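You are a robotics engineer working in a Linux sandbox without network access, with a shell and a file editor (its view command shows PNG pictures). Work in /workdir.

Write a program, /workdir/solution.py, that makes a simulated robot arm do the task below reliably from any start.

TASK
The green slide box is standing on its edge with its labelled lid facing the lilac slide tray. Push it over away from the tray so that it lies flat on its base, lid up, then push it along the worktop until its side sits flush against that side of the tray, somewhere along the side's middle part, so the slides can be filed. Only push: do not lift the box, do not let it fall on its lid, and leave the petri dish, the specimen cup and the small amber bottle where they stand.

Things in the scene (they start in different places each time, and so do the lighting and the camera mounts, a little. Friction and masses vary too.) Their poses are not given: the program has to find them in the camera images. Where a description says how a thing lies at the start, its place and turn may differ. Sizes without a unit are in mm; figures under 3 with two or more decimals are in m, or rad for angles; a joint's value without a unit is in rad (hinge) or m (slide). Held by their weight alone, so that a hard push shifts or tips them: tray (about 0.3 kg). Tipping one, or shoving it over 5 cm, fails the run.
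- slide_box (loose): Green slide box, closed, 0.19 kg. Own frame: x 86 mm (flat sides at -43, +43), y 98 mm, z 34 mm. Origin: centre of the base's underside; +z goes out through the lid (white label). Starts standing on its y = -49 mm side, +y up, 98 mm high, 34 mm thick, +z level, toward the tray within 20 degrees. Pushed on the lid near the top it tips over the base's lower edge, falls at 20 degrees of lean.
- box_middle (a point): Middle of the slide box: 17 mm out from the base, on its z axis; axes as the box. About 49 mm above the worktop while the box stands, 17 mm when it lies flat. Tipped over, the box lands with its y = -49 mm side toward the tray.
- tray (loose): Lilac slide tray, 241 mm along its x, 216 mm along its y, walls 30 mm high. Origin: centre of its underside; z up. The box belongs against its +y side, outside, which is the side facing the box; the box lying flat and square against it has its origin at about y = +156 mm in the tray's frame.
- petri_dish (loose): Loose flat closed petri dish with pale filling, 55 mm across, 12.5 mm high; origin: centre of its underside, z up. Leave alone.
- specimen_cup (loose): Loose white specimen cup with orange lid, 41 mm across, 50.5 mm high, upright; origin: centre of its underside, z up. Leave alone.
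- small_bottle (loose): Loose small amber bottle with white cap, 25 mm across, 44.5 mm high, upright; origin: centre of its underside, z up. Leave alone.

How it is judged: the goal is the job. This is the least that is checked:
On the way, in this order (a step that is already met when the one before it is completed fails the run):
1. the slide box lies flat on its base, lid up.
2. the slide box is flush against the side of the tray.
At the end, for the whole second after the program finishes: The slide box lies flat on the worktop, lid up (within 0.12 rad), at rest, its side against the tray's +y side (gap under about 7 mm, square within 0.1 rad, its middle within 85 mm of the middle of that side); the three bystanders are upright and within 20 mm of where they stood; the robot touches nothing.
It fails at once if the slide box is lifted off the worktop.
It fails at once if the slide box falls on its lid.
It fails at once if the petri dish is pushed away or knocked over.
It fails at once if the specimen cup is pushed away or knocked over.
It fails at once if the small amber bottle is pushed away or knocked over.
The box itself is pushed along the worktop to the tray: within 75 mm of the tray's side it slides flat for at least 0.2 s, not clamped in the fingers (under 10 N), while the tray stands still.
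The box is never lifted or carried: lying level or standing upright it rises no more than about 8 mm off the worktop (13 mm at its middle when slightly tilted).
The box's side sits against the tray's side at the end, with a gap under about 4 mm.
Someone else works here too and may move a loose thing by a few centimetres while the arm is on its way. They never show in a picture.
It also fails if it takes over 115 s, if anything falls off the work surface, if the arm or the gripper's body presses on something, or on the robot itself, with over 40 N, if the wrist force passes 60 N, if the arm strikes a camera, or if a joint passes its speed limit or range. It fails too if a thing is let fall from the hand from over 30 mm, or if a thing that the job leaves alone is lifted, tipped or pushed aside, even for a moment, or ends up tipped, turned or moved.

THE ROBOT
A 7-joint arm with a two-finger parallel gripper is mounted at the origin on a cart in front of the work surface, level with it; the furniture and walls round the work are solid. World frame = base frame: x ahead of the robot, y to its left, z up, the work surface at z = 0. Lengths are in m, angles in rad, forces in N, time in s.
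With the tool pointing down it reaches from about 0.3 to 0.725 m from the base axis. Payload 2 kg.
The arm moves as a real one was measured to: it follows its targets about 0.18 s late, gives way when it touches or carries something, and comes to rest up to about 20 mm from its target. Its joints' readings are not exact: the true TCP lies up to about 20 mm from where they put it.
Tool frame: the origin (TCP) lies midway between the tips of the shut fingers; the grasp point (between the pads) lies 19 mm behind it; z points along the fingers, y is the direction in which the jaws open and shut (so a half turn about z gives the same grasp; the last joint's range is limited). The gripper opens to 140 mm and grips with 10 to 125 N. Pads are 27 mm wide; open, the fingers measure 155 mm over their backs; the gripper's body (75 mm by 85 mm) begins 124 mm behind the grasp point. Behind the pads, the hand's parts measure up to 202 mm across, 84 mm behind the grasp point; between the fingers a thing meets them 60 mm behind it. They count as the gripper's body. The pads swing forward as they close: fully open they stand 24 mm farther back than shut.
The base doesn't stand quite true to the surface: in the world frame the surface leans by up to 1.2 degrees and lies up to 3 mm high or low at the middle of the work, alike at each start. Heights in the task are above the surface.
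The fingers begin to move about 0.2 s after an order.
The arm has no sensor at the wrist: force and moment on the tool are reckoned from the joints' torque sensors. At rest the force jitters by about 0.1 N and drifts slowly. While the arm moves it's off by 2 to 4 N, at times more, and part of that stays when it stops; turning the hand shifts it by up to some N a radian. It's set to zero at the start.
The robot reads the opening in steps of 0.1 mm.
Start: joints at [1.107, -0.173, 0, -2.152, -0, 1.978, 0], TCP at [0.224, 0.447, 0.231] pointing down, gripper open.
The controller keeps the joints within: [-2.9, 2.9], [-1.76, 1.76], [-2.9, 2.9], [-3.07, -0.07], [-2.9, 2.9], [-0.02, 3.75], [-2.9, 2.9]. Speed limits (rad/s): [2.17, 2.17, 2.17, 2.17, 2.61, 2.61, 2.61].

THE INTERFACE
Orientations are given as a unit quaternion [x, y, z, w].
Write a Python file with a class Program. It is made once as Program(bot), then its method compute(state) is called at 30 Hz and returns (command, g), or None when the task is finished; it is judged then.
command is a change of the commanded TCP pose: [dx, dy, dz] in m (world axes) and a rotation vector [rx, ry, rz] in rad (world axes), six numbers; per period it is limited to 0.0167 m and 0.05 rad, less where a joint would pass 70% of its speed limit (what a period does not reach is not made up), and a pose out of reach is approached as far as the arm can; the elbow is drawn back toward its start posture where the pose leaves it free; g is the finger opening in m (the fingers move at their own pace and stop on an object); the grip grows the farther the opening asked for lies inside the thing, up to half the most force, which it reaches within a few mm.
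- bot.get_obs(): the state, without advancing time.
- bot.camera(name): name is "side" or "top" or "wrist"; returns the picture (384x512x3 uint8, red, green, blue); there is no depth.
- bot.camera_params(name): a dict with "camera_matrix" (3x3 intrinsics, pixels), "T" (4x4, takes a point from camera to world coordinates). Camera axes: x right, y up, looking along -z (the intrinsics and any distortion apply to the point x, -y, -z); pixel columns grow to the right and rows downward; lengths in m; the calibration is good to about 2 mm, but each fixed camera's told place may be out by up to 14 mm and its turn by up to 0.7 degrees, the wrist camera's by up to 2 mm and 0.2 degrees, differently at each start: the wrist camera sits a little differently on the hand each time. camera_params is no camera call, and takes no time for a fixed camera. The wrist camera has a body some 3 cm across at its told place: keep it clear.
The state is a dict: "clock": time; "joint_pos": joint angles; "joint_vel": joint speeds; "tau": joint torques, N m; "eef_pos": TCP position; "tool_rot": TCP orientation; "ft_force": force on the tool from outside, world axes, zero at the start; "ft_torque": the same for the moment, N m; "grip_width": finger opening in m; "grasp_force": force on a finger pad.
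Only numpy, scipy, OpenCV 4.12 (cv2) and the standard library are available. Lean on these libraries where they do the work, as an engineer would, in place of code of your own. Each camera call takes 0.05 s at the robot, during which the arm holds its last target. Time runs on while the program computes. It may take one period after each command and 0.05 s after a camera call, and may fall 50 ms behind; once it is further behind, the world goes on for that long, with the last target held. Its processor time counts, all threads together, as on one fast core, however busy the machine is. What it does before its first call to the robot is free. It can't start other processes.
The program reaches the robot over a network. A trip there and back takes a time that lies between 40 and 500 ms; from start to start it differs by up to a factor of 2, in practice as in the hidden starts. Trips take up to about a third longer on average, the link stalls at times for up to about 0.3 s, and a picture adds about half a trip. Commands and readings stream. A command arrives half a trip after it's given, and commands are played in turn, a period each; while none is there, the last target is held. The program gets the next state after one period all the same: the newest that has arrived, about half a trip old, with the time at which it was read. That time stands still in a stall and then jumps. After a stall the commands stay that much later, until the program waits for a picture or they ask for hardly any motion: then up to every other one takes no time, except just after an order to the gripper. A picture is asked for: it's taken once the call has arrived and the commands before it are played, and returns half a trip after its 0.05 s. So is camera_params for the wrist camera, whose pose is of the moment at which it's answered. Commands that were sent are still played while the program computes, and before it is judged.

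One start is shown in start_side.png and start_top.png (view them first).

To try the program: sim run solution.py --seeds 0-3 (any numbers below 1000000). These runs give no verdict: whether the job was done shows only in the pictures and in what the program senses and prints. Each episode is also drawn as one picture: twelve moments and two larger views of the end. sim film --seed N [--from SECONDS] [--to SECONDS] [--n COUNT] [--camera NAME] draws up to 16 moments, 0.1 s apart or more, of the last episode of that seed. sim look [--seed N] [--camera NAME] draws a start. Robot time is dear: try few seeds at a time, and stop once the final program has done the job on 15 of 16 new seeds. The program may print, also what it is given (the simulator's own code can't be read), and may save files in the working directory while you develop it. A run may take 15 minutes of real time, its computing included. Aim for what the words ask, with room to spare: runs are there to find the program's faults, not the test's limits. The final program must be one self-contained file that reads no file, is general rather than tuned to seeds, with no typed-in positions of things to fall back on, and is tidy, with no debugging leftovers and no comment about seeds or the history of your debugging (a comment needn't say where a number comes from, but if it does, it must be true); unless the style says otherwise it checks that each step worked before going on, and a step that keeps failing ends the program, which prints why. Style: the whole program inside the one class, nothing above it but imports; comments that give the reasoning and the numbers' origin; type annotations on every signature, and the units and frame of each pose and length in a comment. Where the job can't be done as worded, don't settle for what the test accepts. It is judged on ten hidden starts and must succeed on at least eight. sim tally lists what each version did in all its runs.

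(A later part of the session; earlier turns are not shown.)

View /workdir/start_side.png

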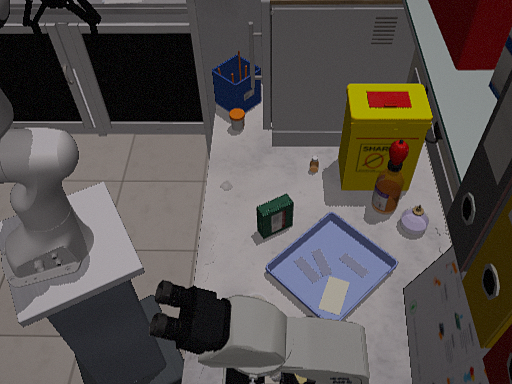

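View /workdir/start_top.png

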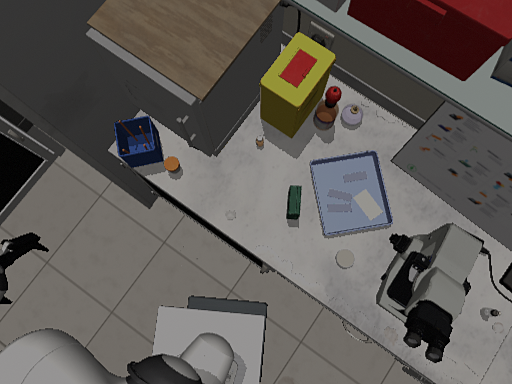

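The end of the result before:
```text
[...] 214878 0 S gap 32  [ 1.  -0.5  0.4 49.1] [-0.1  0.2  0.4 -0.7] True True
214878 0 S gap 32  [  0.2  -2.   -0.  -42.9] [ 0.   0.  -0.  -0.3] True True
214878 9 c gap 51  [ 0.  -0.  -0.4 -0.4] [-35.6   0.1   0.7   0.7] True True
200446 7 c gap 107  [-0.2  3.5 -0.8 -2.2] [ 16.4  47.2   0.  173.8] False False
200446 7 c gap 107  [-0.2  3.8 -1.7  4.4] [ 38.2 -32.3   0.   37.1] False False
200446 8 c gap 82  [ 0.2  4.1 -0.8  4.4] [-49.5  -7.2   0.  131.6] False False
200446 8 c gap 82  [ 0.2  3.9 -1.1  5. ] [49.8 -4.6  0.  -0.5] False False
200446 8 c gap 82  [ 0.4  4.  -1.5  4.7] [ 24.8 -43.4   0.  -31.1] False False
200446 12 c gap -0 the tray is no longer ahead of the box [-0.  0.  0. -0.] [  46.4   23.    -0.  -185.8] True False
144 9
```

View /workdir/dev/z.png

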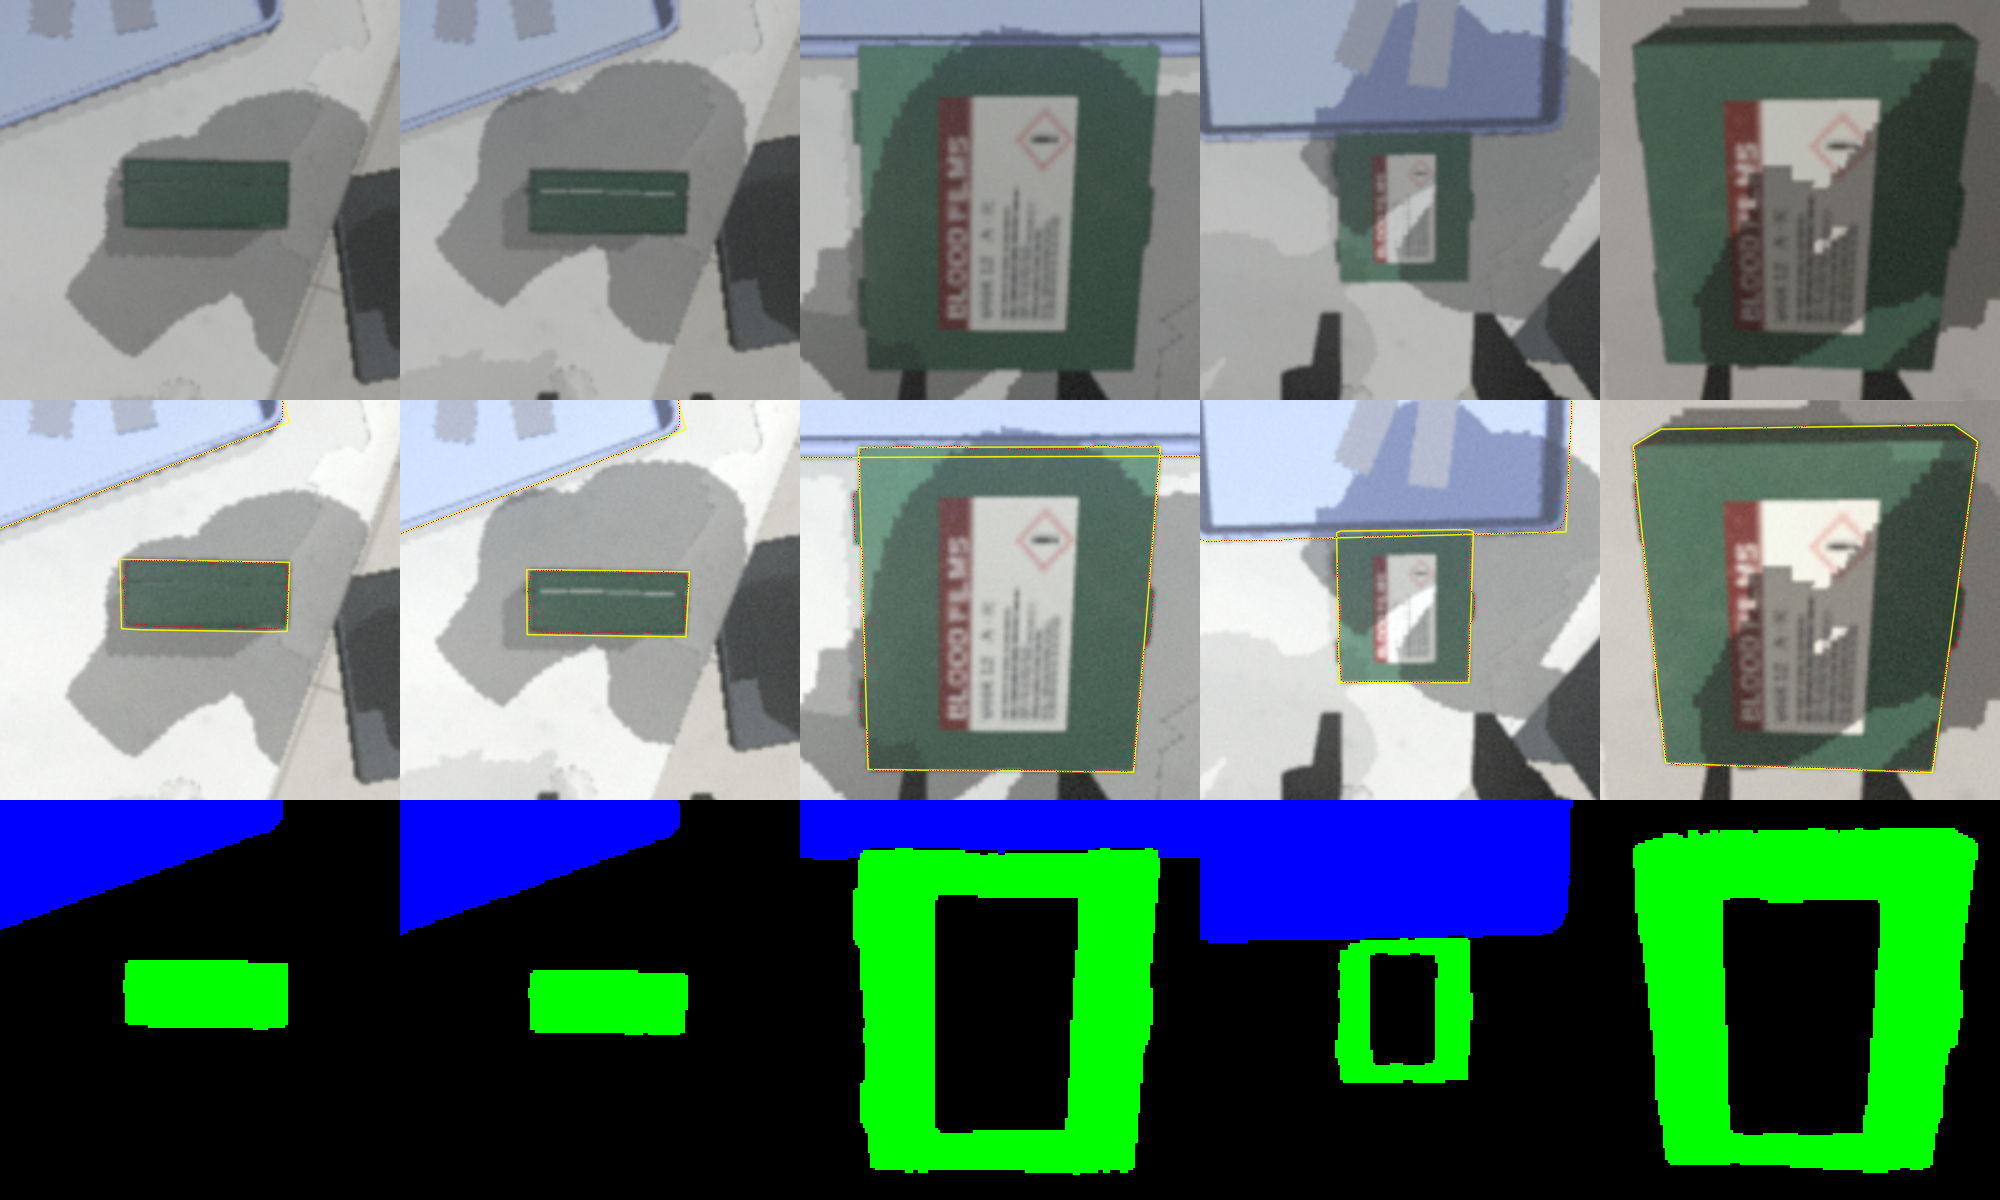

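```bash
cd /workdir; cat > dev/tail2.py <<'E'

_B2=Program
class Program(_B2):
    did=()
    def tip_box(s):
        s.sg=1 if s.box[1]>-.09 else -1
        if 't' not in s.did:
            s.did+=('t',); s.box=s.beside(s.box,.025,-.025*s.sg,0); print('FAKE box')
        yield from super().tip_box()
    def push_box(s):
        if 'p' not in s.did:
            s.did+=('p',); s.tray=s.beside(s.tray,.02,-.035*s.sg,0); print('FAKE tray',s.sg)
        yield from super().push_box()
E
cat solution.py dev/tail.py dev/tail2.py > dev/d.py; sim run dev/d.py --seeds 7,23
```

```bash
cd /workdir; cat solution.py; awk 'length>105' solution.py
```

```text
seed 7: ran (69.79 s, 1.01 s of it while the program computed)
  peaks (forces smoothed over 0.04 s; joint_speed as a share of its limit): {'wrist_N': 2.74, 'joint_speed': 0.4}
  printed:
    id 226246
    5.1 S U box [527.2 -72.6   6.4 293.5] tray [ 565.5 -289.3    6.4   59.2] pl [-25.4  63.6 234.4] tcp [-16.1  83.1 230.2] 233:0.99 177:1.00 177:0.51
    FAKE box
    8.5 k U box [558.4 -89.2   6.4 293.5] tray [ 565.5 -289.3    6.4   59.2] pl [  4.7  45.1 234.4] tcp [  1.  -51.8 124.3] g0.85
    11.2 k U box [558.4 -89.2   6.4 293.5] tray [ 565.5 -289.3    6.4   59.2] pl [  4.7  45.1 234.4] tcp [  4.9 -58.9  72.4] g0.85
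    18.5 S U box [526.9 -74.2   7.8 288.2] tray [ 564.9 -289.9    7.8   60.7] pl [-24.8  62.6 227.4] tcp [ 25.3  57.2 241. ] 273:0.99 173:1.00 173:0.40
    20.8 S U box [526.6 -72.7   8.2 292.4] tray [ 565.1 -289.4    8.2   60.7] pl [-25.3  63.6 231.8] tcp [  5.4  66.3 237.4] 258:0.99 172:0.99 172:0.39
    25.1 k U box [526.6 -72.7   8.2 292.4] tray [ 565.1 -289.4    8.2   60.7] pl [-25.3  63.6 231.8] tcp [ -2.7 -54.3 125.3] g1.00
    27.9 k U box [526.6 -72.7   8.2 292.4] tray [ 565.1 -289.4    8.2   60.7] pl [-25.3  63.6 231.8] tcp [  5.5 -58.5  71.8] g0.99
    35.3 S F box [505.3  -3.6   8.6 311.9] tray [ 565.1 -289.7    8.6   60.2] pl [-42.5 134.1 251.7] tcp [  0.2   7.4 241.7] 239:0.98 216:0.18 216:1.00 g0.50
    FAKE tray 1
    39.9 c F box [502.9  -0.3   4.  314. ] tray [ 587.2 -323.4    8.6   60.2] pl [-64.7 172.6 253.8] tcp [ 2.9 77.5 66.5] 434:0.93 0:0.00
    42.7 c F box [503.    0.7   4.6 316. ] tray [ 587.2 -323.4    8.6   60.2] pl [-64.6 173.6 255.8] tcp [-1.1 78.8 17.8] 529:0.95 0:0.00
    44.9 c F box [502.9   0.6   4.7 317.3] tray [ 587.2 -323.4    8.6   60.2] pl [-64.7 173.5 257.1] tcp [-0.7 70.3 18. ] 508:0.96 0:0.00
    47.1 c F box [516.2 -22.2   4.7 309.6] tray [ 587.2 -323.4    8.6   60.2] pl [-52.7 150.  249.5] tcp [-0.5 66.1 16.5] 503:0.95 0:0.00
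    49.5 c F box [526.5 -45.7   4.3 306.7] tray [ 587.2 -323.4    8.6   60.2] pl [-43.9 125.8 246.5] tcp [-0.4 66.7 18.1] 502:0.95 0:0.00
    52.0 c F box [534.1 -68.1   4.  280.2] tray [ 587.2 -323.4    8.6   60.2] pl [-37.6 103.  220. ] tcp [ 0.8 66.4 20.2] 497:0.95 0:0.00
    54.4 c F box [544.9 -84.1   4.4 278.8] tray [ 573.6 -285.8    8.6   70.3] pl [-14.5  48.3 208.5] tcp [ 1.8 64.8 20.3] 492:0.95 171:0.99
    57.2 c F box [ 554.6 -109.     5.1  107.6] tray [ 566.6 -284.6    6.5   69.6] pl [ 0.2 21.1 38. ] tcp [ 1.7 61.8 14.2] 487:0.95 436:0.89
    59.2 c F box [ 552.8 -124.8    5.2   76.5] tray [ 566.7 -284.8    6.6   71. ] pl [-2.4  5.6  5.5] tcp [ 1.7 61.9 14.5] 485:0.95 361:0.90
    61.4 c F box [ 551.4 -130.8    5.1   64.5] tray [ 566.7 -284.9    6.6   71.6] pl [-4.2 -0.1 -7. ] tcp [ 1.7 61.8 14.7] 480:0.95 362:0.90
    63.1 c F box [ 551.4 -130.9    5.    65. ] tray [ 566.6 -285.     6.6   71.7] pl [-4.1 -0.2 -6.7] tcp [ 1.9 62.  14.8] 480:0.95 361:0.91
    68.2 S F box [ 551.4 -136.4    7.5   58.5] tray [ 564.7 -291.7    7.5   65.6] pl [-3.2  0.8 -7.1] tcp [  0.4  17.4 241.2] 353:0.99 216:0.38 216:1.00 g0.50
    Done: the box lies lid up against the tray: gap 0.8 mm, skew -0.007 rad, -3 mm off the middle
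    maxF 4.5 q4min -2.46 q7min -2.40 grasp 0.4
seed 23: ran (54.93 s, 1.09 s of it while the program computed)
  peaks (forces smoothed over 0.04 s; joint_speed as a share of its limit): {'wrist_N': 2.7, 'joint_speed': 0.33}
  printed:
    id 213386
    4.8 S U box [ 515.9 -123.9    8.9 -170. ] tray [ 531.6 -340.3    8.9   18.1] pl [ -11.8   61.7 -188. ] tcp [-18.7  66.5 228.1] 270:0.99 175:1.00 175:0.38
    FAKE box
    7.8 k U box [ 544.7 -103.5    8.9 -170. ] tray [ 531.6 -340.3    8.9   18.1] pl [  17.4   81.6 -188. ] tcp [  0.4 -54.5 123.7] g0.18
    tipping, attempt 1: the box has been moved
    10.0 S U box [ 515.5 -124.4    5.9 -171.4] tray [ 531.5 -342.6    5.9   15.8] pl [ -12.5   63.4 -187.3] tcp [ 37.4 100.3 243.8] 222:1.00 184:1.00 184:0.39
    11.9 S U box [ 516.3 -124.4    9.4 -175.7] tray [ 531.3 -341.2    9.4   18.1] pl [ -11.1   62.1 -193.8] tcp [  4.9  70.  236.1] 267:0.99 174:1.00 174:0.51
    16.0 k U box [ 516.3 -124.4    9.4 -175.7] tray [ 531.3 -341.2    9.4   18.1] pl [ -11.1   62.1 -193.8] tcp [ -2.7 -54.5 124.9] g1.00
    18.7 k U box [ 516.3 -124.4    9.4 -175.7] tray [ 531.3 -341.2    9.4   18.1] pl [ -11.1   62.1 -193.8] tcp [  3.1 -56.   70.8] g0.99
    25.7 S F box [ 528.4  -56.2    9.7 -154.9] tray [ 531.  -342.2    9.7   18.3] pl [   2.6  131.  -173.2] tcp [ -0.8  10.8 241.4] 250:0.99 219:0.19 219:1.00 g0.51
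    FAKE tray -1
    29.7 c F box [ 525.9  -51.7    5.4 -145.9] tray [ 550.4 -306.9    9.7   18.3] pl [ -19.7  100.5 -164.2] tcp [ 5.  77.8 66.8] 436:0.95 0:0.00
    32.1 c F box [ 526.   -50.8    6.1 -145. ] tray [ 550.4 -306.9    9.7   18.3] pl [ -19.7  101.5 -163.3] tcp [-0.2 80.8 17. ] 533:0.95 0:0.00
    34.0 c F box [ 525.6  -51.5    6.1 -145.9] tray [ 550.4 -306.9    9.7   18.3] pl [ -20.   100.7 -164.2] tcp [ 3.5 65.8 17.3] 506:0.96 0:0.00
    36.1 c F box [527.8 -73.2   5.8  11.7] tray [ 550.4 -306.9    9.7   18.3] pl [-18.3  79.   -6.6] tcp [ 3.8 64.6 14.1] 505:0.95 0:0.00
    38.4 c F box [530.7 -99.    6.  103.5] tray [ 550.4 -306.9    9.7   18.3] pl [-15.8  53.2  85.1] tcp [ 3.5 63.  14.2] 495:0.96 0:0.00
    40.9 c F box [ 529.6 -122.4    5.8   18.1] tray [ 550.4 -306.9    9.7   18.3] pl [-17.4  29.8  -0.2] tcp [ 2.3 61.5 18.2] 479:0.96 16:0.00
    42.8 c F box [ 526.1 -140.1    5.7   -8.7] tray [ 529.1 -337.5   10.7   26.3] pl [  2.2  42.5 -35. ] tcp [ 2.3 61.4 18.5] 478:0.96 365:0.90
    44.9 c F box [ 526.5 -168.5    5.5   23.3] tray [ 531.7 -337.6    6.8   29.1] pl [-0.2 14.2 -5.8] tcp [ 2.5 61.1 18.7] 476:0.96 449:0.92
    46.8 c F box [ 524.2 -180.6    5.5   29.7] tray [ 531.6 -337.9    6.8   30.5] pl [-2.6  2.5 -0.8] tcp [ 1.6 61.9 14.3] 484:0.95 359:0.91
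    48.4 c F box [ 524.2 -183.5    5.4   27.7] tray [ 531.7 -338.     6.9   31. ] pl [-2.7 -0.3 -3.4] tcp [ 1.7 61.4 15. ] 478:0.95 365:0.91
    53.3 S F box [ 523.3 -189.3    9.1   20.2] tray [ 528.8 -344.3    9.1   23.4] pl [-1.8  0.1 -3.1] tcp [  1.   18.2 242.3] 353:0.99 214:0.17 214:1.00 g0.50
    Done: the box lies lid up against the tray: gap 0.1 mm, skew -0.003 rad, -2 mm off the middle
    maxF 5.5 q4min -2.44 q7min -2.07 grasp 0.6
seed 7 drawn, picture: /workdir/pics/film_17_7.png
seed 23 drawn, picture: /workdir/pics/film_17_23.png
2 run
```

```text
from collections import Counter
from typing import Any, Generator, Optional

import cv2
import numpy as np
from scipy.ndimage import gaussian_filter1d, map_coordinates
from scipy.optimize import least_squares
from scipy.spatial.transform import Rotation


class Program:
    """Tip the slide box onto its base, then push it flush against the tray.

    The top camera only tells the arm where to look. All else is measured with
    the wrist camera, whose pose comes from the same joint readings as the
    TCP's, so that their error cancels between a thing and the fingers. The
    forces of the job (1 to 3 N) drown in the force estimate's error, and the
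    link is slow, so the arm works in short moves and looks after each one.

    Lengths are in m, angles in rad, times in s. "World" is the base frame as
    the joint readings give it. A *pose* is [x, y, z, yaw] in the world: the
    middle of a thing's footprint on the worktop, and its turn about the
    vertical. A pose's own frame has x along the tray's side (or across the
    box), y pointing from the tray toward the box and beyond, and z up.
    """

    Steps = Generator[np.ndarray, None, None]  # yields one command a period
    RATE = 30  # commands a second

    # Shapes, from the task: half size along own x, along own y, and height (m),
    # then how far the foot stands in from the top (m).
    STANDING = (0.043, 0.017, 0.098, 0.0)
    FLAT = (0.043, 0.049, 0.034, 0.0)
    TRAY = (0.1205, 0.108, 0.029, 0.007)  # rim height and flare as seen in pictures
    # The flat box's y in the tray's frame when they touch (m): the task says about
    # 0.156, and with the shapes above the camera reads this to within a mm.
    FLUSH_Y = 0.155
    PAD_HALF = 0.0135  # m along tool x: the pads push with their narrow edges

    # Two fingers this far apart (m) both bear on the 86 mm face with some
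    # 15 mm to spare sideways, so the box turns with the hand and cannot spin.
    OPENING = 0.046
    PUSH_STEP = 0.025  # m between looks; the camera sees 50 mm beyond the box
    OVERTRAVEL = 0.001  # m past touching, to close the gap despite sight errors
    MAX_FORCE = 12.0  # N over the free-air reading: three times the estimate's error
    ATTEMPTS = 4  # of any one step
    DEADLINE = 103.0  # s; leaves time to lift the hand within the 115 s allowed

    def __init__(self, bot: Any) -> None:
        self.bot = bot
        self.state = bot.get_obs()
        self.box = np.zeros(4)  # pose; set by the first picture
        self.tray = np.zeros(4)  # pose; set by the first picture
        self.located = False
        self.free_force = np.zeros(3)  # N, world axes: the reading with the hand in free air
        self.box_shape = self.STANDING
        self.camera = bot.camera_params("wrist")
        # 4x4, camera to tool frame; the arm is still, so the two poses agree.
        self.mount = np.linalg.inv(self.tool_matrix()) @ self.camera["T"]
        self.steps = self.job()

    def compute(self, state: dict) -> Optional[tuple[np.ndarray, float]]:
        self.state = state
        command = next(self.steps, None)
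        return None if command is None else (command, self.OPENING)

    # ------------------------------------------------------------- the job

    def job(self) -> Steps:
        """Survey, do the step that the scene calls for, and check it by the next survey."""
        tries: Counter = Counter()
        trouble = ""  # why the last step did not work
        while True:
            step = "finding the things"
            try:
                yield from self.lift_hand()
                if not self.located:
                    self.find_things()
                yield from self.survey()
                along, gap, skew = self.placement()
                place = f"gap {gap * 1e3:.1f} mm, skew {skew:.3f} rad, {along * 1e3:.0f} mm off the middle"
                if self.box_shape == self.STANDING:
                    step, action, trouble = "tipping", self.tip_box, "the box still stands"
                elif gap > 0.003 or abs(skew) > 0.04:
                    step, action, trouble = "pushing", self.push_box, f"not flush: {place}"
                elif abs(along) > 0.085:
                    print(f"Stopped: the box met the tray outside its middle part: {place}")
                    return
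                else:
                    print(f"Done: the box lies lid up against the tray: {place}")
                    return
                if tries[step] < self.ATTEMPTS:
                    yield from action()
                    tries[step] += 1
                    continue
            except RuntimeError as error:
                trouble = str(error)
                tries[step] += 1
                print(f"{step}, attempt {tries[step]}: {trouble}")
                if tries[step] < self.ATTEMPTS:
                    continue
            except TimeoutError:
                trouble = "out of time"
            print(f"Stopped at {step}: {trouble}")
            yield from self.lift_hand()
            return

    def find_things(self) -> None:
        """Place both things to a few cm, from the top camera."""
        image, camera = self.bot.camera("top"), self.bot.camera_params("top")
        green, lilac = self.segment(image)
        # From above the box shows its top and part of a face: some 1.5 footprints.
        box_rect = self.blob_of_size(green, camera, 0.07, 1.5 * 0.086 * 0.034)
        tray_rect = self.blob_of_size(lilac, camera, 0.03, 0.241 * 0.216)
        # Of the tray's four sides, +y is the one that faces the box.
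        yaws = np.radians(tray_rect[2]) + np.arange(4) * np.pi / 2
        toward = np.subtract(box_rect[0], tray_rect[0])
        yaw = yaws[np.argmax(np.cos(yaws) * toward[1] - np.sin(yaws) * toward[0])]
        self.tray = np.array([*tray_rect[0], 0.0, yaw])
        # The box's long side lies within 20 degrees of the tray's.
        yaw += (np.radians(box_rect[2]) - yaw + np.pi / 4) % (np.pi / 2) - np.pi / 4
        self.box = np.array([*box_rect[0], 0.0, yaw])
        self.located = True

    def tip_box(self) -> Steps:
        """Push high on the lid, away from the tray, until the box falls on its base."""
        touch = -self.STANDING[1] - self.PAD_HALF  # TCP's y at the lid, box frame
        # Down beside the lid, with 25 mm of room for the arm's wander.
        yield from self.come_down(touch - 0.025, 0.125, 0.070, 0.0)
        # The box tips before it slides if friction exceeds 17 mm / height, so
        # the fingers meet it high, at 77 mm. They rise as that spot of the lid
        # does, lest they hold it down. It falls after 27 mm (20 degrees);
        # 48 mm leaves room for the arm's shortfall.
        yield from self.move(self.beside(self.box, 0, touch + 0.048, 0.092), 0.03)
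        # For the survey to confirm: it has turned about its far edge, which
        # takes its middle 17 + 49 mm on.
        self.box = self.beside(self.box, 0, self.STANDING[1] + self.FLAT[1], 0)
        self.box_shape = self.FLAT

    def push_box(self) -> Steps:
        """Push the flat box from behind, steering it, until it is flush with the tray."""
        touch, height, pitch = self.push_stance(self.box)
        yield from self.come_down(touch + 0.014, 0.06, height, pitch)
        closing = 0  # pushes made that were meant to reach the tray
        while True:
            _, gap, _ = self.placement()
            if closing == 3 or (closing and gap < 0.0007):
                return
            # Carrying the fingers' place as seen, not as drawn, through the push
            # cancels the error of the camera's mount.
            side, slack = self.local(self.box, self.state["eef_pos"]) - [0, touch]
            if abs(side) > 0.016:
                raise RuntimeError("a finger is about to slip off the box")
            if slack > 0.006:
                # Not yet touching: come up straight, and steer from the next look.
                goal = self.beside(self.box, 0, -np.clip(gap, 0, 0.003), 0)
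                side, slack = 0.0, 0.0
            elif gap > 0.0045:
                # A push may run some mm over, so they shrink as the tray comes near.
                goal = self.steer(min(self.PUSH_STEP, 0.7 * gap, gap - 0.0025))
            else:
                goal = self.steer(max(gap, 0.0) + self.OVERTRAVEL)
                closing += 1
            touch, height, pitch = self.push_stance(goal)
            yield from self.move(self.beside(goal, side, touch + slack, height), 0.03, pitch)
            self.box = goal
            self.follow_box()

    def push_stance(self, box: np.ndarray) -> tuple[float, float, float]:
        """For a flat box at a pose: the TCP's y and z (m, box frame), and the hand's pitch."""
        # Far out, a tall cabinet stands just behind where the box lands. Pitching
        # by 0.3 rad takes the wrist, 0.27 m up, 80 mm away from it. The hand
        # rights itself on the way, to see the last gap from the box's side.
        gap = self.local(self.tray, box)[1] - self.FLUSH_Y
        pitch = self.far_out(box) * np.interp(gap, [0.035, 0.105], [0.04, 0.3])
        # The tips go half way up the box. Pitched, the pads' front corners dip,
        # and the pads meet the box's top edge, about 18 mm above the tips.
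        return self.FLAT[1] + self.PAD_HALF + 0.018 * pitch, 0.015 + self.PAD_HALF * pitch, pitch

    def steer(self, length: float) -> np.ndarray:
        """The pose the box should have after a push of this length (m)."""
        along, gap, skew = self.placement()
        # Head for the middle of the side while there is room, and be square
        # for the last 30 mm.
        room = np.clip((gap - length - 0.03) / 0.04, 0, 1)
        aim = room * np.clip(-along / 0.2, -0.25, 0.25)
        # The box stays on both fingers while the line of the push passes
        # between them. Turning by 7 rad/m moves that line about 9 mm off centre
        # (curvature times the square of the box's 36 mm radius of friction),
        # crabbing by 0.15 rad another 7 mm, of the 23 mm there are.
        turn = np.clip(aim - skew, -7 * length, 7 * length)
        crab = np.clip(-along / 0.3, -0.15, 0.15) if gap > 0.02 else 0.0
        heading = turn / 2 + crab
        goal = self.beside(self.box, length * np.sin(heading), -length * np.cos(heading), 0)
        goal[3] += turn
        return goal

    def placement(self) -> tuple[float, float, float]:
        """The flat box in the tray's frame: x (m), mean gap (m), skew (rad)."""
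        along, out = self.local(self.tray, self.box)
        return along, out - self.FLUSH_Y, self.wrap(self.box[3] - self.tray[3])

    def survey(self) -> Steps:
        """Look down from where the box and the tray's near side are both in view."""
        nearer = 0.0  # m toward the tray, should it prove to be out of view
        for _ in range(self.ATTEMPTS):
            expected, shape = self.box.copy(), self.box_shape
            # The camera rides 80 mm to the tray's side of the TCP and, from this
            # height, sees 250 mm that way. It goes right over a standing box, whose
            # shaded faces show little colour; a flat one must just clear the fingers.
            y = 0.07 if shape == self.STANDING else 0.012
            yield from self.move(self.beside(expected, 0, y - nearer, 0.24), 0.2)
            self.free_force = np.array(self.state["ft_force"])
            if not self.survey_picture():
                nearer += 0.025
            elif self.box_shape == shape and np.linalg.norm(self.box[:2] - expected[:2]) < 0.03:
                return
        raise RuntimeError("no steady view of both the box and the tray")

    def come_down(self, y: float, above: float, height: float, pitch: float) -> Steps:
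        """Lower the TCP beside the box, to (0, y, height) in the box's frame (m).

        It halts at the height `above`, clear of the box's top, to get into line.
        Someone may have moved the box meanwhile, so it checks there and below.
        """
        surveyed = self.box.copy()
        for _ in range(self.ATTEMPTS):
            yield from self.move(self.beside(self.box, 0, y, above), 0.12, pitch)
            if self.miss(y) < 0.006:
                self.confirm_box(surveyed)
                if self.miss(y) < 0.008:
                    break
        else:
            raise RuntimeError("the hand does not get into line with the box")
        yield from self.move(self.beside(self.box, 0, y, height), 0.04, pitch)
        self.confirm_box(surveyed)

    def miss(self, y: float) -> float:
        """The TCP's level distance (m) from the point (0, y) of the box's frame."""
        return float(np.linalg.norm(self.local(self.box, self.state["eef_pos"]) - [0, y]))

    def confirm_box(self, surveyed: np.ndarray) -> None:
        """Look from close up, and insist that the box still has its surveyed pose."""
        if self.box_shape == self.STANDING:
            # Only the middle of its top shows between the fingers: too little for
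            # a pose, but that patch turns grey if the box has gone.
            _, green, _ = self.picture()
            stayed = self.green_share(green, 0.012, 0.013, self.STANDING[2]) > 0.7
        else:
            self.follow_box()
            # Views from different heights differ by some mm.
            shift = self.box - surveyed
            stayed = np.linalg.norm(shift[:2]) < 0.018 and abs(shift[3]) < 0.12
        if not stayed:
            raise RuntimeError("the box has been moved")

    # -------------------------------------------------------------- motion

    def move(self, target: np.ndarray, speed: float, pitch: float = 0.0) -> Steps:
        """Take the TCP to a pose at a mean speed (m/s), fingers down, and settle.

        `pitch` (rad) tilts the top of the hand toward the pose's -y. The arm rests
        up to 20 mm short of its command, by much the same amount while it keeps
        its direction. So each move is reckoned from where the arm is, not from
        where it was sent, which carries that amount along.
        """
        if self.state["clock"] > self.DEADLINE:
            raise TimeoutError
        # Far out the hand leans toward the robot, away from the tall equipment. It
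        # leans about the line of the push; 0.14 rad lowers a fingertip by only 4 mm.
        lean = 0.14 * self.far_out(target)
        # The last joint nears its stop when the pose is turned 1.1 rad from its
        # bearing. That happens only in tipping, where a little skew does no harm.
        bearing = np.arctan2(target[1], target[0])
        yaw = bearing + min(self.wrap(target[3] - bearing), 1.1)
        # Tool x along the pose's y puts the camera on the tray's side.
        wanted = Rotation.from_euler("xyz", [np.pi - lean, -pitch, yaw + np.pi / 2])
        turn = (wanted * Rotation.from_quat(self.state["tool_rot"]).inv()).as_rotvec()
        sent = np.zeros(6)
        for command in self.ramp(np.r_[target[:3] - self.state["eef_pos"], turn], speed):
            if self.blocked():
< truncated lines 282-288 >
..., max(speed, 0.1))  # back the way it came
            yield from self.settle()
            raise RuntimeError("the hand met something")

    def blocked(self) -> bool:
        """Whether the hand feels more force than the job ever takes."""
        return np.linalg.norm(self.state["ft_force"] - self.free_force) > self.MAX_FORCE

    @staticmethod
    def far_out(pose: np.ndarray) -> float:
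        """0 for a pose near the robot, rising to 1 toward the crowded back of the bench."""
        return float(np.interp(np.hypot(pose[0], pose[1]), [0.43, 0.52], [0.0, 1.0]))

    def lift_hand(self) -> Steps:
        """Rise to where the fingers clear a standing box, without dragging the box."""
        tcp = np.array(self.state["eef_pos"])
        rise = self.box[2] + 0.13 - tcp[2]
        if rise < 0.01:
            return
        if self.box_shape == self.FLAT and rise > 0.08 and self.local(self.box, tcp)[1] < 0.075:
            # Against the flat box: back off first. Of these 22 mm the joints'
            # friction swallows about half when the arm reverses.
            back = self.beside(self.box, 0, 0.022, 0.004) - self.box
            yield from self.ramp(np.r_[back[:3], 0, 0, 0], 0.03)
        yield from self.ramp(np.array([0, 0, rise, 0, 0, 0]), 0.1)
        yield from self.settle()

    def ramp(self, change: np.ndarray, speed: float) -> Steps:
        """Share out a change (m, rotation vector; world axes) with a smooth start and end."""
        # 0.5 rad/s keeps the joints far from their speed limits.
        seconds = max(np.linalg.norm(change[:3]) / speed, np.linalg.norm(change[3:]) / 0.5, 0.4)
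        done = 0.5 - 0.5 * np.cos(np.linspace(0, np.pi, int(seconds * self.RATE) + 1))
        for share in np.diff(done):
            yield share * change

    def settle(self) -> Steps:
        """Wait until the commands are played and the arm has stopped."""
        for _ in range(8):  # the arm follows 0.18 s late
            yield np.zeros(6)
        # This call is answered only after the commands before it, whatever the delay.
        self.bot.camera_params("wrist")
        mark = self.bot.get_obs()
        for _ in range(int(1.5 * self.RATE)):
            yield np.zeros(6)
            if self.state["clock"] - mark["clock"] > 0.15:
                if np.linalg.norm(self.state["eef_pos"] - mark["eef_pos"]) < 0.0004:
                    return
                mark = self.state

    # --------------------------------------------------------------- sight

    def picture(self) -> tuple[np.ndarray, np.ndarray, np.ndarray]:
        """A wrist picture with its green and lilac masks; the arm must be at rest."""
        image = self.bot.camera("wrist")
        self.state = self.bot.get_obs()
        self.camera["T"] = self.tool_matrix() @ self.mount
        return image, *self.segment(image)

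    def survey_picture(self) -> bool:
        """Update both poses and the box's shape from above; False if the tray is not in view."""
        image, green, lilac = self.picture()
        if not self.fit_tray(image, green, lilac):
            return False
        self.box[2] = self.tray[2]  # from afar the large tray gives the better height
        self.fit_box(image, green, [self.STANDING, self.FLAT], free_height=False)
        # The label takes about half of the lid's middle.
        if self.box_shape == self.FLAT and self.green_share(green, 0.035, 0.04, self.FLAT[2]) > 0.85:
            raise RuntimeError("the box lies without its label up")
        return True

    def follow_box(self) -> None:
        """Update the flat box's pose from close up, and the tray's once it is in view."""
        image, green, lilac = self.picture()
        self.fit_box(image, green, [self.FLAT], free_height=True)
        if not self.fit_tray(image, green, lilac) and self.placement()[1] < 0.025:
            raise RuntimeError("the tray is no longer ahead of the box")

    def fit_box(self, image: np.ndarray, green: np.ndarray, shapes: list, free_height: bool) -> None:
        """Set the box's pose, and its shape to the one of these that fits best."""
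        pieces = self.pieces_near(green, self.box, 0.15)
        edge = self.outline(image, pieces, np.zeros_like(green), (-0.5, 1.0, -0.5))
        fits = [self.fit(edge, shape, self.box, free_height) for shape in shapes]
        best = int(np.argmax([share for _, share in fits]))
        if fits[best][1] < 0.5:
            raise RuntimeError("the box is not to be seen")
        self.box, self.box_shape = fits[best][0], shapes[best]

    def fit_tray(self, image: np.ndarray, green: np.ndarray, lilac: np.ndarray) -> bool:
        """Set the tray's pose if enough of it shows, and say whether it did."""
        pieces = self.pieces_near(lilac, self.tray, 0.25)
        edge = self.outline(image, pieces, green, (-0.5, -0.5, 1.0))
        pose, share = self.fit(edge, self.TRAY, self.tray, free_height=True)
        # A sliver at the picture's border says too little about the tray's turn.
        seen = share > 0.6 and len(edge) > 120
        if seen:
            self.tray = pose
        return seen

    def green_share(self, green: np.ndarray, half_x: float, half_y: float, height: float) -> float:
        """How much of a level patch (m, box frame, about the box's middle) shows green."""
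        patch = self.project(self.corners((half_x, half_y, height, 0.0), self.box)[4:])
        return cv2.mean(green, cv2.fillConvexPoly(np.zeros_like(green), np.int32(patch.round()), 1))[0]

    @staticmethod
    def segment(image: np.ndarray) -> list[np.ndarray]:
        """Masks of green and of lilac, by hue alone, so that shadows do not count."""
        smooth = cv2.GaussianBlur(image.astype(np.float32), (0, 0), 1.2)
        # The bright greyish pixels, mostly worktop, give the light's tint.
        sample = smooth[::4, ::4].reshape(-1, 3)
        sample = sample[np.ptp(sample, axis=1) < 0.25 * sample.max(axis=1)]
        sample = sample[sample.sum(axis=1) >= np.percentile(sample.sum(axis=1), 70)]
        tint = np.median(sample / sample.mean(axis=1, keepdims=True), axis=0)
        r, g, b = cv2.split(smooth / tint)
        # Shade and glare can leave the box only some 10 levels greener than red, so
        # these margins just top the noise and the tint's error. Yellows lack blue.
        green = (g > 1.04 * r + 4) & (g > 1.015 * b + 1) & (b > 0.95 * r - 2)
        lilac = (b > 1.08 * r + 4) & (b > 0.99 * g)
        kernel = np.ones((3, 3), np.uint8)
        return [cv2.morphologyEx(np.uint8(m), cv2.MORPH_OPEN, kernel) for m in (green, lilac)]

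    def blob_of_size(self, mask: np.ndarray, camera: dict, height: float, area: float) -> tuple:
        """The blob within reach whose area (m2) at a world height (m) is nearest this one.

        Returns its cv2 rotated rectangle in world x, y (m, degrees).
        """
        best, best_error = None, np.log(2.5)  # a size 2.5 times off is something else
        for contour in cv2.findContours(mask, cv2.RETR_EXTERNAL, cv2.CHAIN_APPROX_SIMPLE)[0]:
            rect = cv2.minAreaRect(np.float32(self.on_level(camera, contour[:, 0], height)))
            error = abs(np.log((np.prod(rect[1]) + 1e-9) / area))
            if 0.25 < np.hypot(*rect[0]) < 0.85 and error < best_error:
                best, best_error = rect, error
        if best is None:
            raise RuntimeError("the top camera does not show the box and the tray")
        return best

    def pieces_near(self, mask: np.ndarray, pose: np.ndarray, radius: float) -> list:
        """Contours of the mask's largest thing that comes within a radius (m) of a pose."""
        pieces = []
        for piece in cv2.findContours(mask, cv2.RETR_EXTERNAL, cv2.CHAIN_APPROX_NONE)[0]:
            if cv2.contourArea(piece) > 60:  # smaller ones are noise
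                points = self.on_level(self.camera, piece[:, 0], pose[2] + 0.03)
                if np.linalg.norm(points - pose[:2], axis=1).min() < radius:
                    pieces.append(piece)
        if not pieces:
            return []
        solid = cv2.drawContours(np.zeros_like(mask), pieces, -1, 1, cv2.FILLED)
        # Glare can break a thin rim, so pieces a few pixels apart count as one thing.
        _, labels = cv2.connectedComponents(cv2.dilate(solid, np.ones((7, 7), np.uint8)))
        largest = np.argmax(np.bincount(labels[solid > 0]))
        return [piece for piece in pieces if labels[piece[0, 0, 1], piece[0, 0, 0]] == largest]

    def outline(self, image: np.ndarray, pieces: list, hidden: np.ndarray, colour: tuple) -> np.ndarray:
        """Points (pixels, N x 2) on the true outline of the thing made of these pieces.

        `hidden` masks what may stand in front of it. `colour` weighs red, green
        and blue so that the thing is high and any grey is zero.
        """
        if not pieces:
            return np.zeros((0, 2))
        whole = np.vstack(pieces)[:, 0]
        strength = image.astype(np.float32) @ np.float32(colour)
        hidden = cv2.dilate(hidden, np.ones((3, 3), np.uint8))
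        across = np.arange(-2.5, 3.01, 0.5)  # pixels outward; spans the lens's blur
        found = []
        for piece in pieces:
            line = gaussian_filter1d(piece[:, 0].astype(float), 2, axis=0, mode="wrap")
            tangent = np.roll(line, -1, axis=0) - np.roll(line, 1, axis=0)
            normal = tangent[:, ::-1] * [-1, 1] / (np.hypot(*tangent.T)[:, None] + 1e-9)
            rows_columns = (line[:, None] + across[:, None] * normal[:, None]).T[::-1]
            profile = map_coordinates(strength, rows_columns, order=1, mode="nearest")
            profile = gaussian_filter1d(profile, 1.5, axis=1, mode="wrap")
            # The share of the thing's colour, summed across the edge, places it
            # to a fraction of a pixel whatever the mask's threshold.
            inner, outer = profile[:2].mean(axis=0), profile[-2:].mean(axis=0)
            share = np.clip((profile - outer) / np.maximum(inner - outer, 1e-3), 0, 1)
            offset = across[0] + np.trapezoid(share, across, axis=0)
            # Both things are convex but for hinges and corner lugs, so their outline
            # lies near the hull and faces out of it; labels and cards do not.
            beyond = self.outside(whole, line)
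            keep = (beyond > -8) & (self.outside(whole, line + normal) - beyond > 0.9)
            # Nor is the border of the picture, or of something in front, an outline.
            keep &= map_coordinates(hidden, rows_columns[:, -1], order=0, cval=1) == 0
            keep &= inner - outer > 4
            found.append((line + offset[:, None] * normal)[keep])
        return np.vstack(found)

    def fit(
        self, edge: np.ndarray, shape: tuple, guess: np.ndarray, free_height: bool
    ) -> tuple[np.ndarray, float]:
        """The pose whose silhouette runs through the edge points, and the share it meets.

        With `free_height` the known size also gives the worktop's height.
        """
        if len(edge) < 60:
            return guess, 0.0
        # Pixels per m and per rad: the guess decides only what the edge leaves open.
        hold = np.array([20.0, 20.0, 300.0 if free_height else 3e4, 1.0])
        # The nearly square shapes would also fit a quarter turn on, hence a limit (m, rad).
        limit = np.array([0.15, 0.15, 0.04, 0.6])

        def misses(shift: np.ndarray) -> np.ndarray:
            """The edge points' distances (pixels) from the silhouette at guess + shift."""
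            return self.outside(self.project(self.corners(shape, guess + shift)), edge)

        def cost(shift: np.ndarray, scale: float) -> np.ndarray:
            """Misses far over `scale` pixels (hinges, round corners) count for little."""
            return np.r_[scale * np.arcsinh(misses(shift) / scale), hold * shift]

        shift = np.zeros(4)
        for scale in (8.0, 0.5):  # first capture, then sharpen
            shift = least_squares(
                cost, shift, args=(scale,), bounds=(-limit, limit),
                x_scale=[0.01, 0.01, 0.01, 0.1], ftol=1e-4, max_nfev=40,
            ).x
        return guess + shift, float(np.mean(np.abs(misses(shift)) < 2))

    # ------------------------------------------------------------ geometry

    def tool_matrix(self) -> np.ndarray:
        """4x4, tool frame to world (m)."""
        matrix = np.eye(4)
        matrix[:3, :3] = Rotation.from_quat(self.state["tool_rot"]).as_matrix()
        matrix[:3, 3] = self.state["eef_pos"]
        return matrix

    def project(self, points: np.ndarray) -> np.ndarray:
        """World points (m, N x 3) to pixels of the last wrist picture."""
        seen = (points - self.camera["T"][:3, 3]) @ self.camera["T"][:3, :3] * [1, -1, -1]
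        pixels = seen @ self.camera["camera_matrix"].T
        return pixels[:, :2] / pixels[:, 2:]

    @staticmethod
    def on_level(camera: dict, pixels: np.ndarray, height: float) -> np.ndarray:
        """World x, y (m, N x 2) where the rays of these pixels reach a world height (m)."""
        rays = np.c_[pixels, np.ones(len(pixels))] @ np.linalg.inv(camera["camera_matrix"]).T
        rays = (rays * [1, -1, -1]) @ camera["T"][:3, :3].T
        eye = camera["T"][:3, 3]
        return eye[:2] + rays[:, :2] * (height - eye[2]) / rays[:, 2:]

    @staticmethod
    def outside(cloud: np.ndarray, points: np.ndarray) -> np.ndarray:
        """How far each point lies outside a cloud's convex hull (pixels, negative inside)."""
        hull = cloud[cv2.convexHull(np.float32(cloud), returnPoints=False)[:, 0]]
        side = np.roll(hull, -1, axis=0) - hull
        normal = side[:, ::-1] * [1, -1] / np.hypot(*side.T)[:, None]
        return (points @ normal.T - (hull * normal).sum(axis=1)).max(axis=1)

    @staticmethod
    def corners(shape: tuple, pose: np.ndarray) -> np.ndarray:
        """A shape's four lower, then four upper corners in the world (m)."""
        half_x, half_y, height, inset = shape
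        signs = np.array([[1, 1, 0], [1, -1, 0], [-1, -1, 0], [-1, 1, 0]])
        lower = signs * [half_x - inset, half_y - inset, 0]
        upper = signs * [half_x, half_y, 0] + [0, 0, height]
        return Rotation.from_rotvec([0, 0, pose[3]]).apply(np.r_[lower, upper]) + pose[:3]

    @staticmethod
    def beside(pose: np.ndarray, x: float, y: float, z: float) -> np.ndarray:
        """The pose at x, y, z (m) in a pose's own frame, turned as that one is."""
        return pose + np.r_[Rotation.from_rotvec([0, 0, pose[3]]).apply([x, y, z]), 0.0]

    @staticmethod
    def local(pose: np.ndarray, point: np.ndarray) -> np.ndarray:
        """A world point's x, y (m) in a pose's own frame."""
        return Rotation.from_rotvec([0, 0, -pose[3]]).apply(point[:3] - pose[:3])[:2]

    @staticmethod
    def wrap(angle: float) -> float:
        """The same angle within -pi to pi."""
        return (angle + np.pi) % (2 * np.pi) - np.pi
                place = f"gap {gap * 1e3:.1f} mm, skew {skew:.3f} rad, {along * 1e3:.0f} mm off the middle"
```

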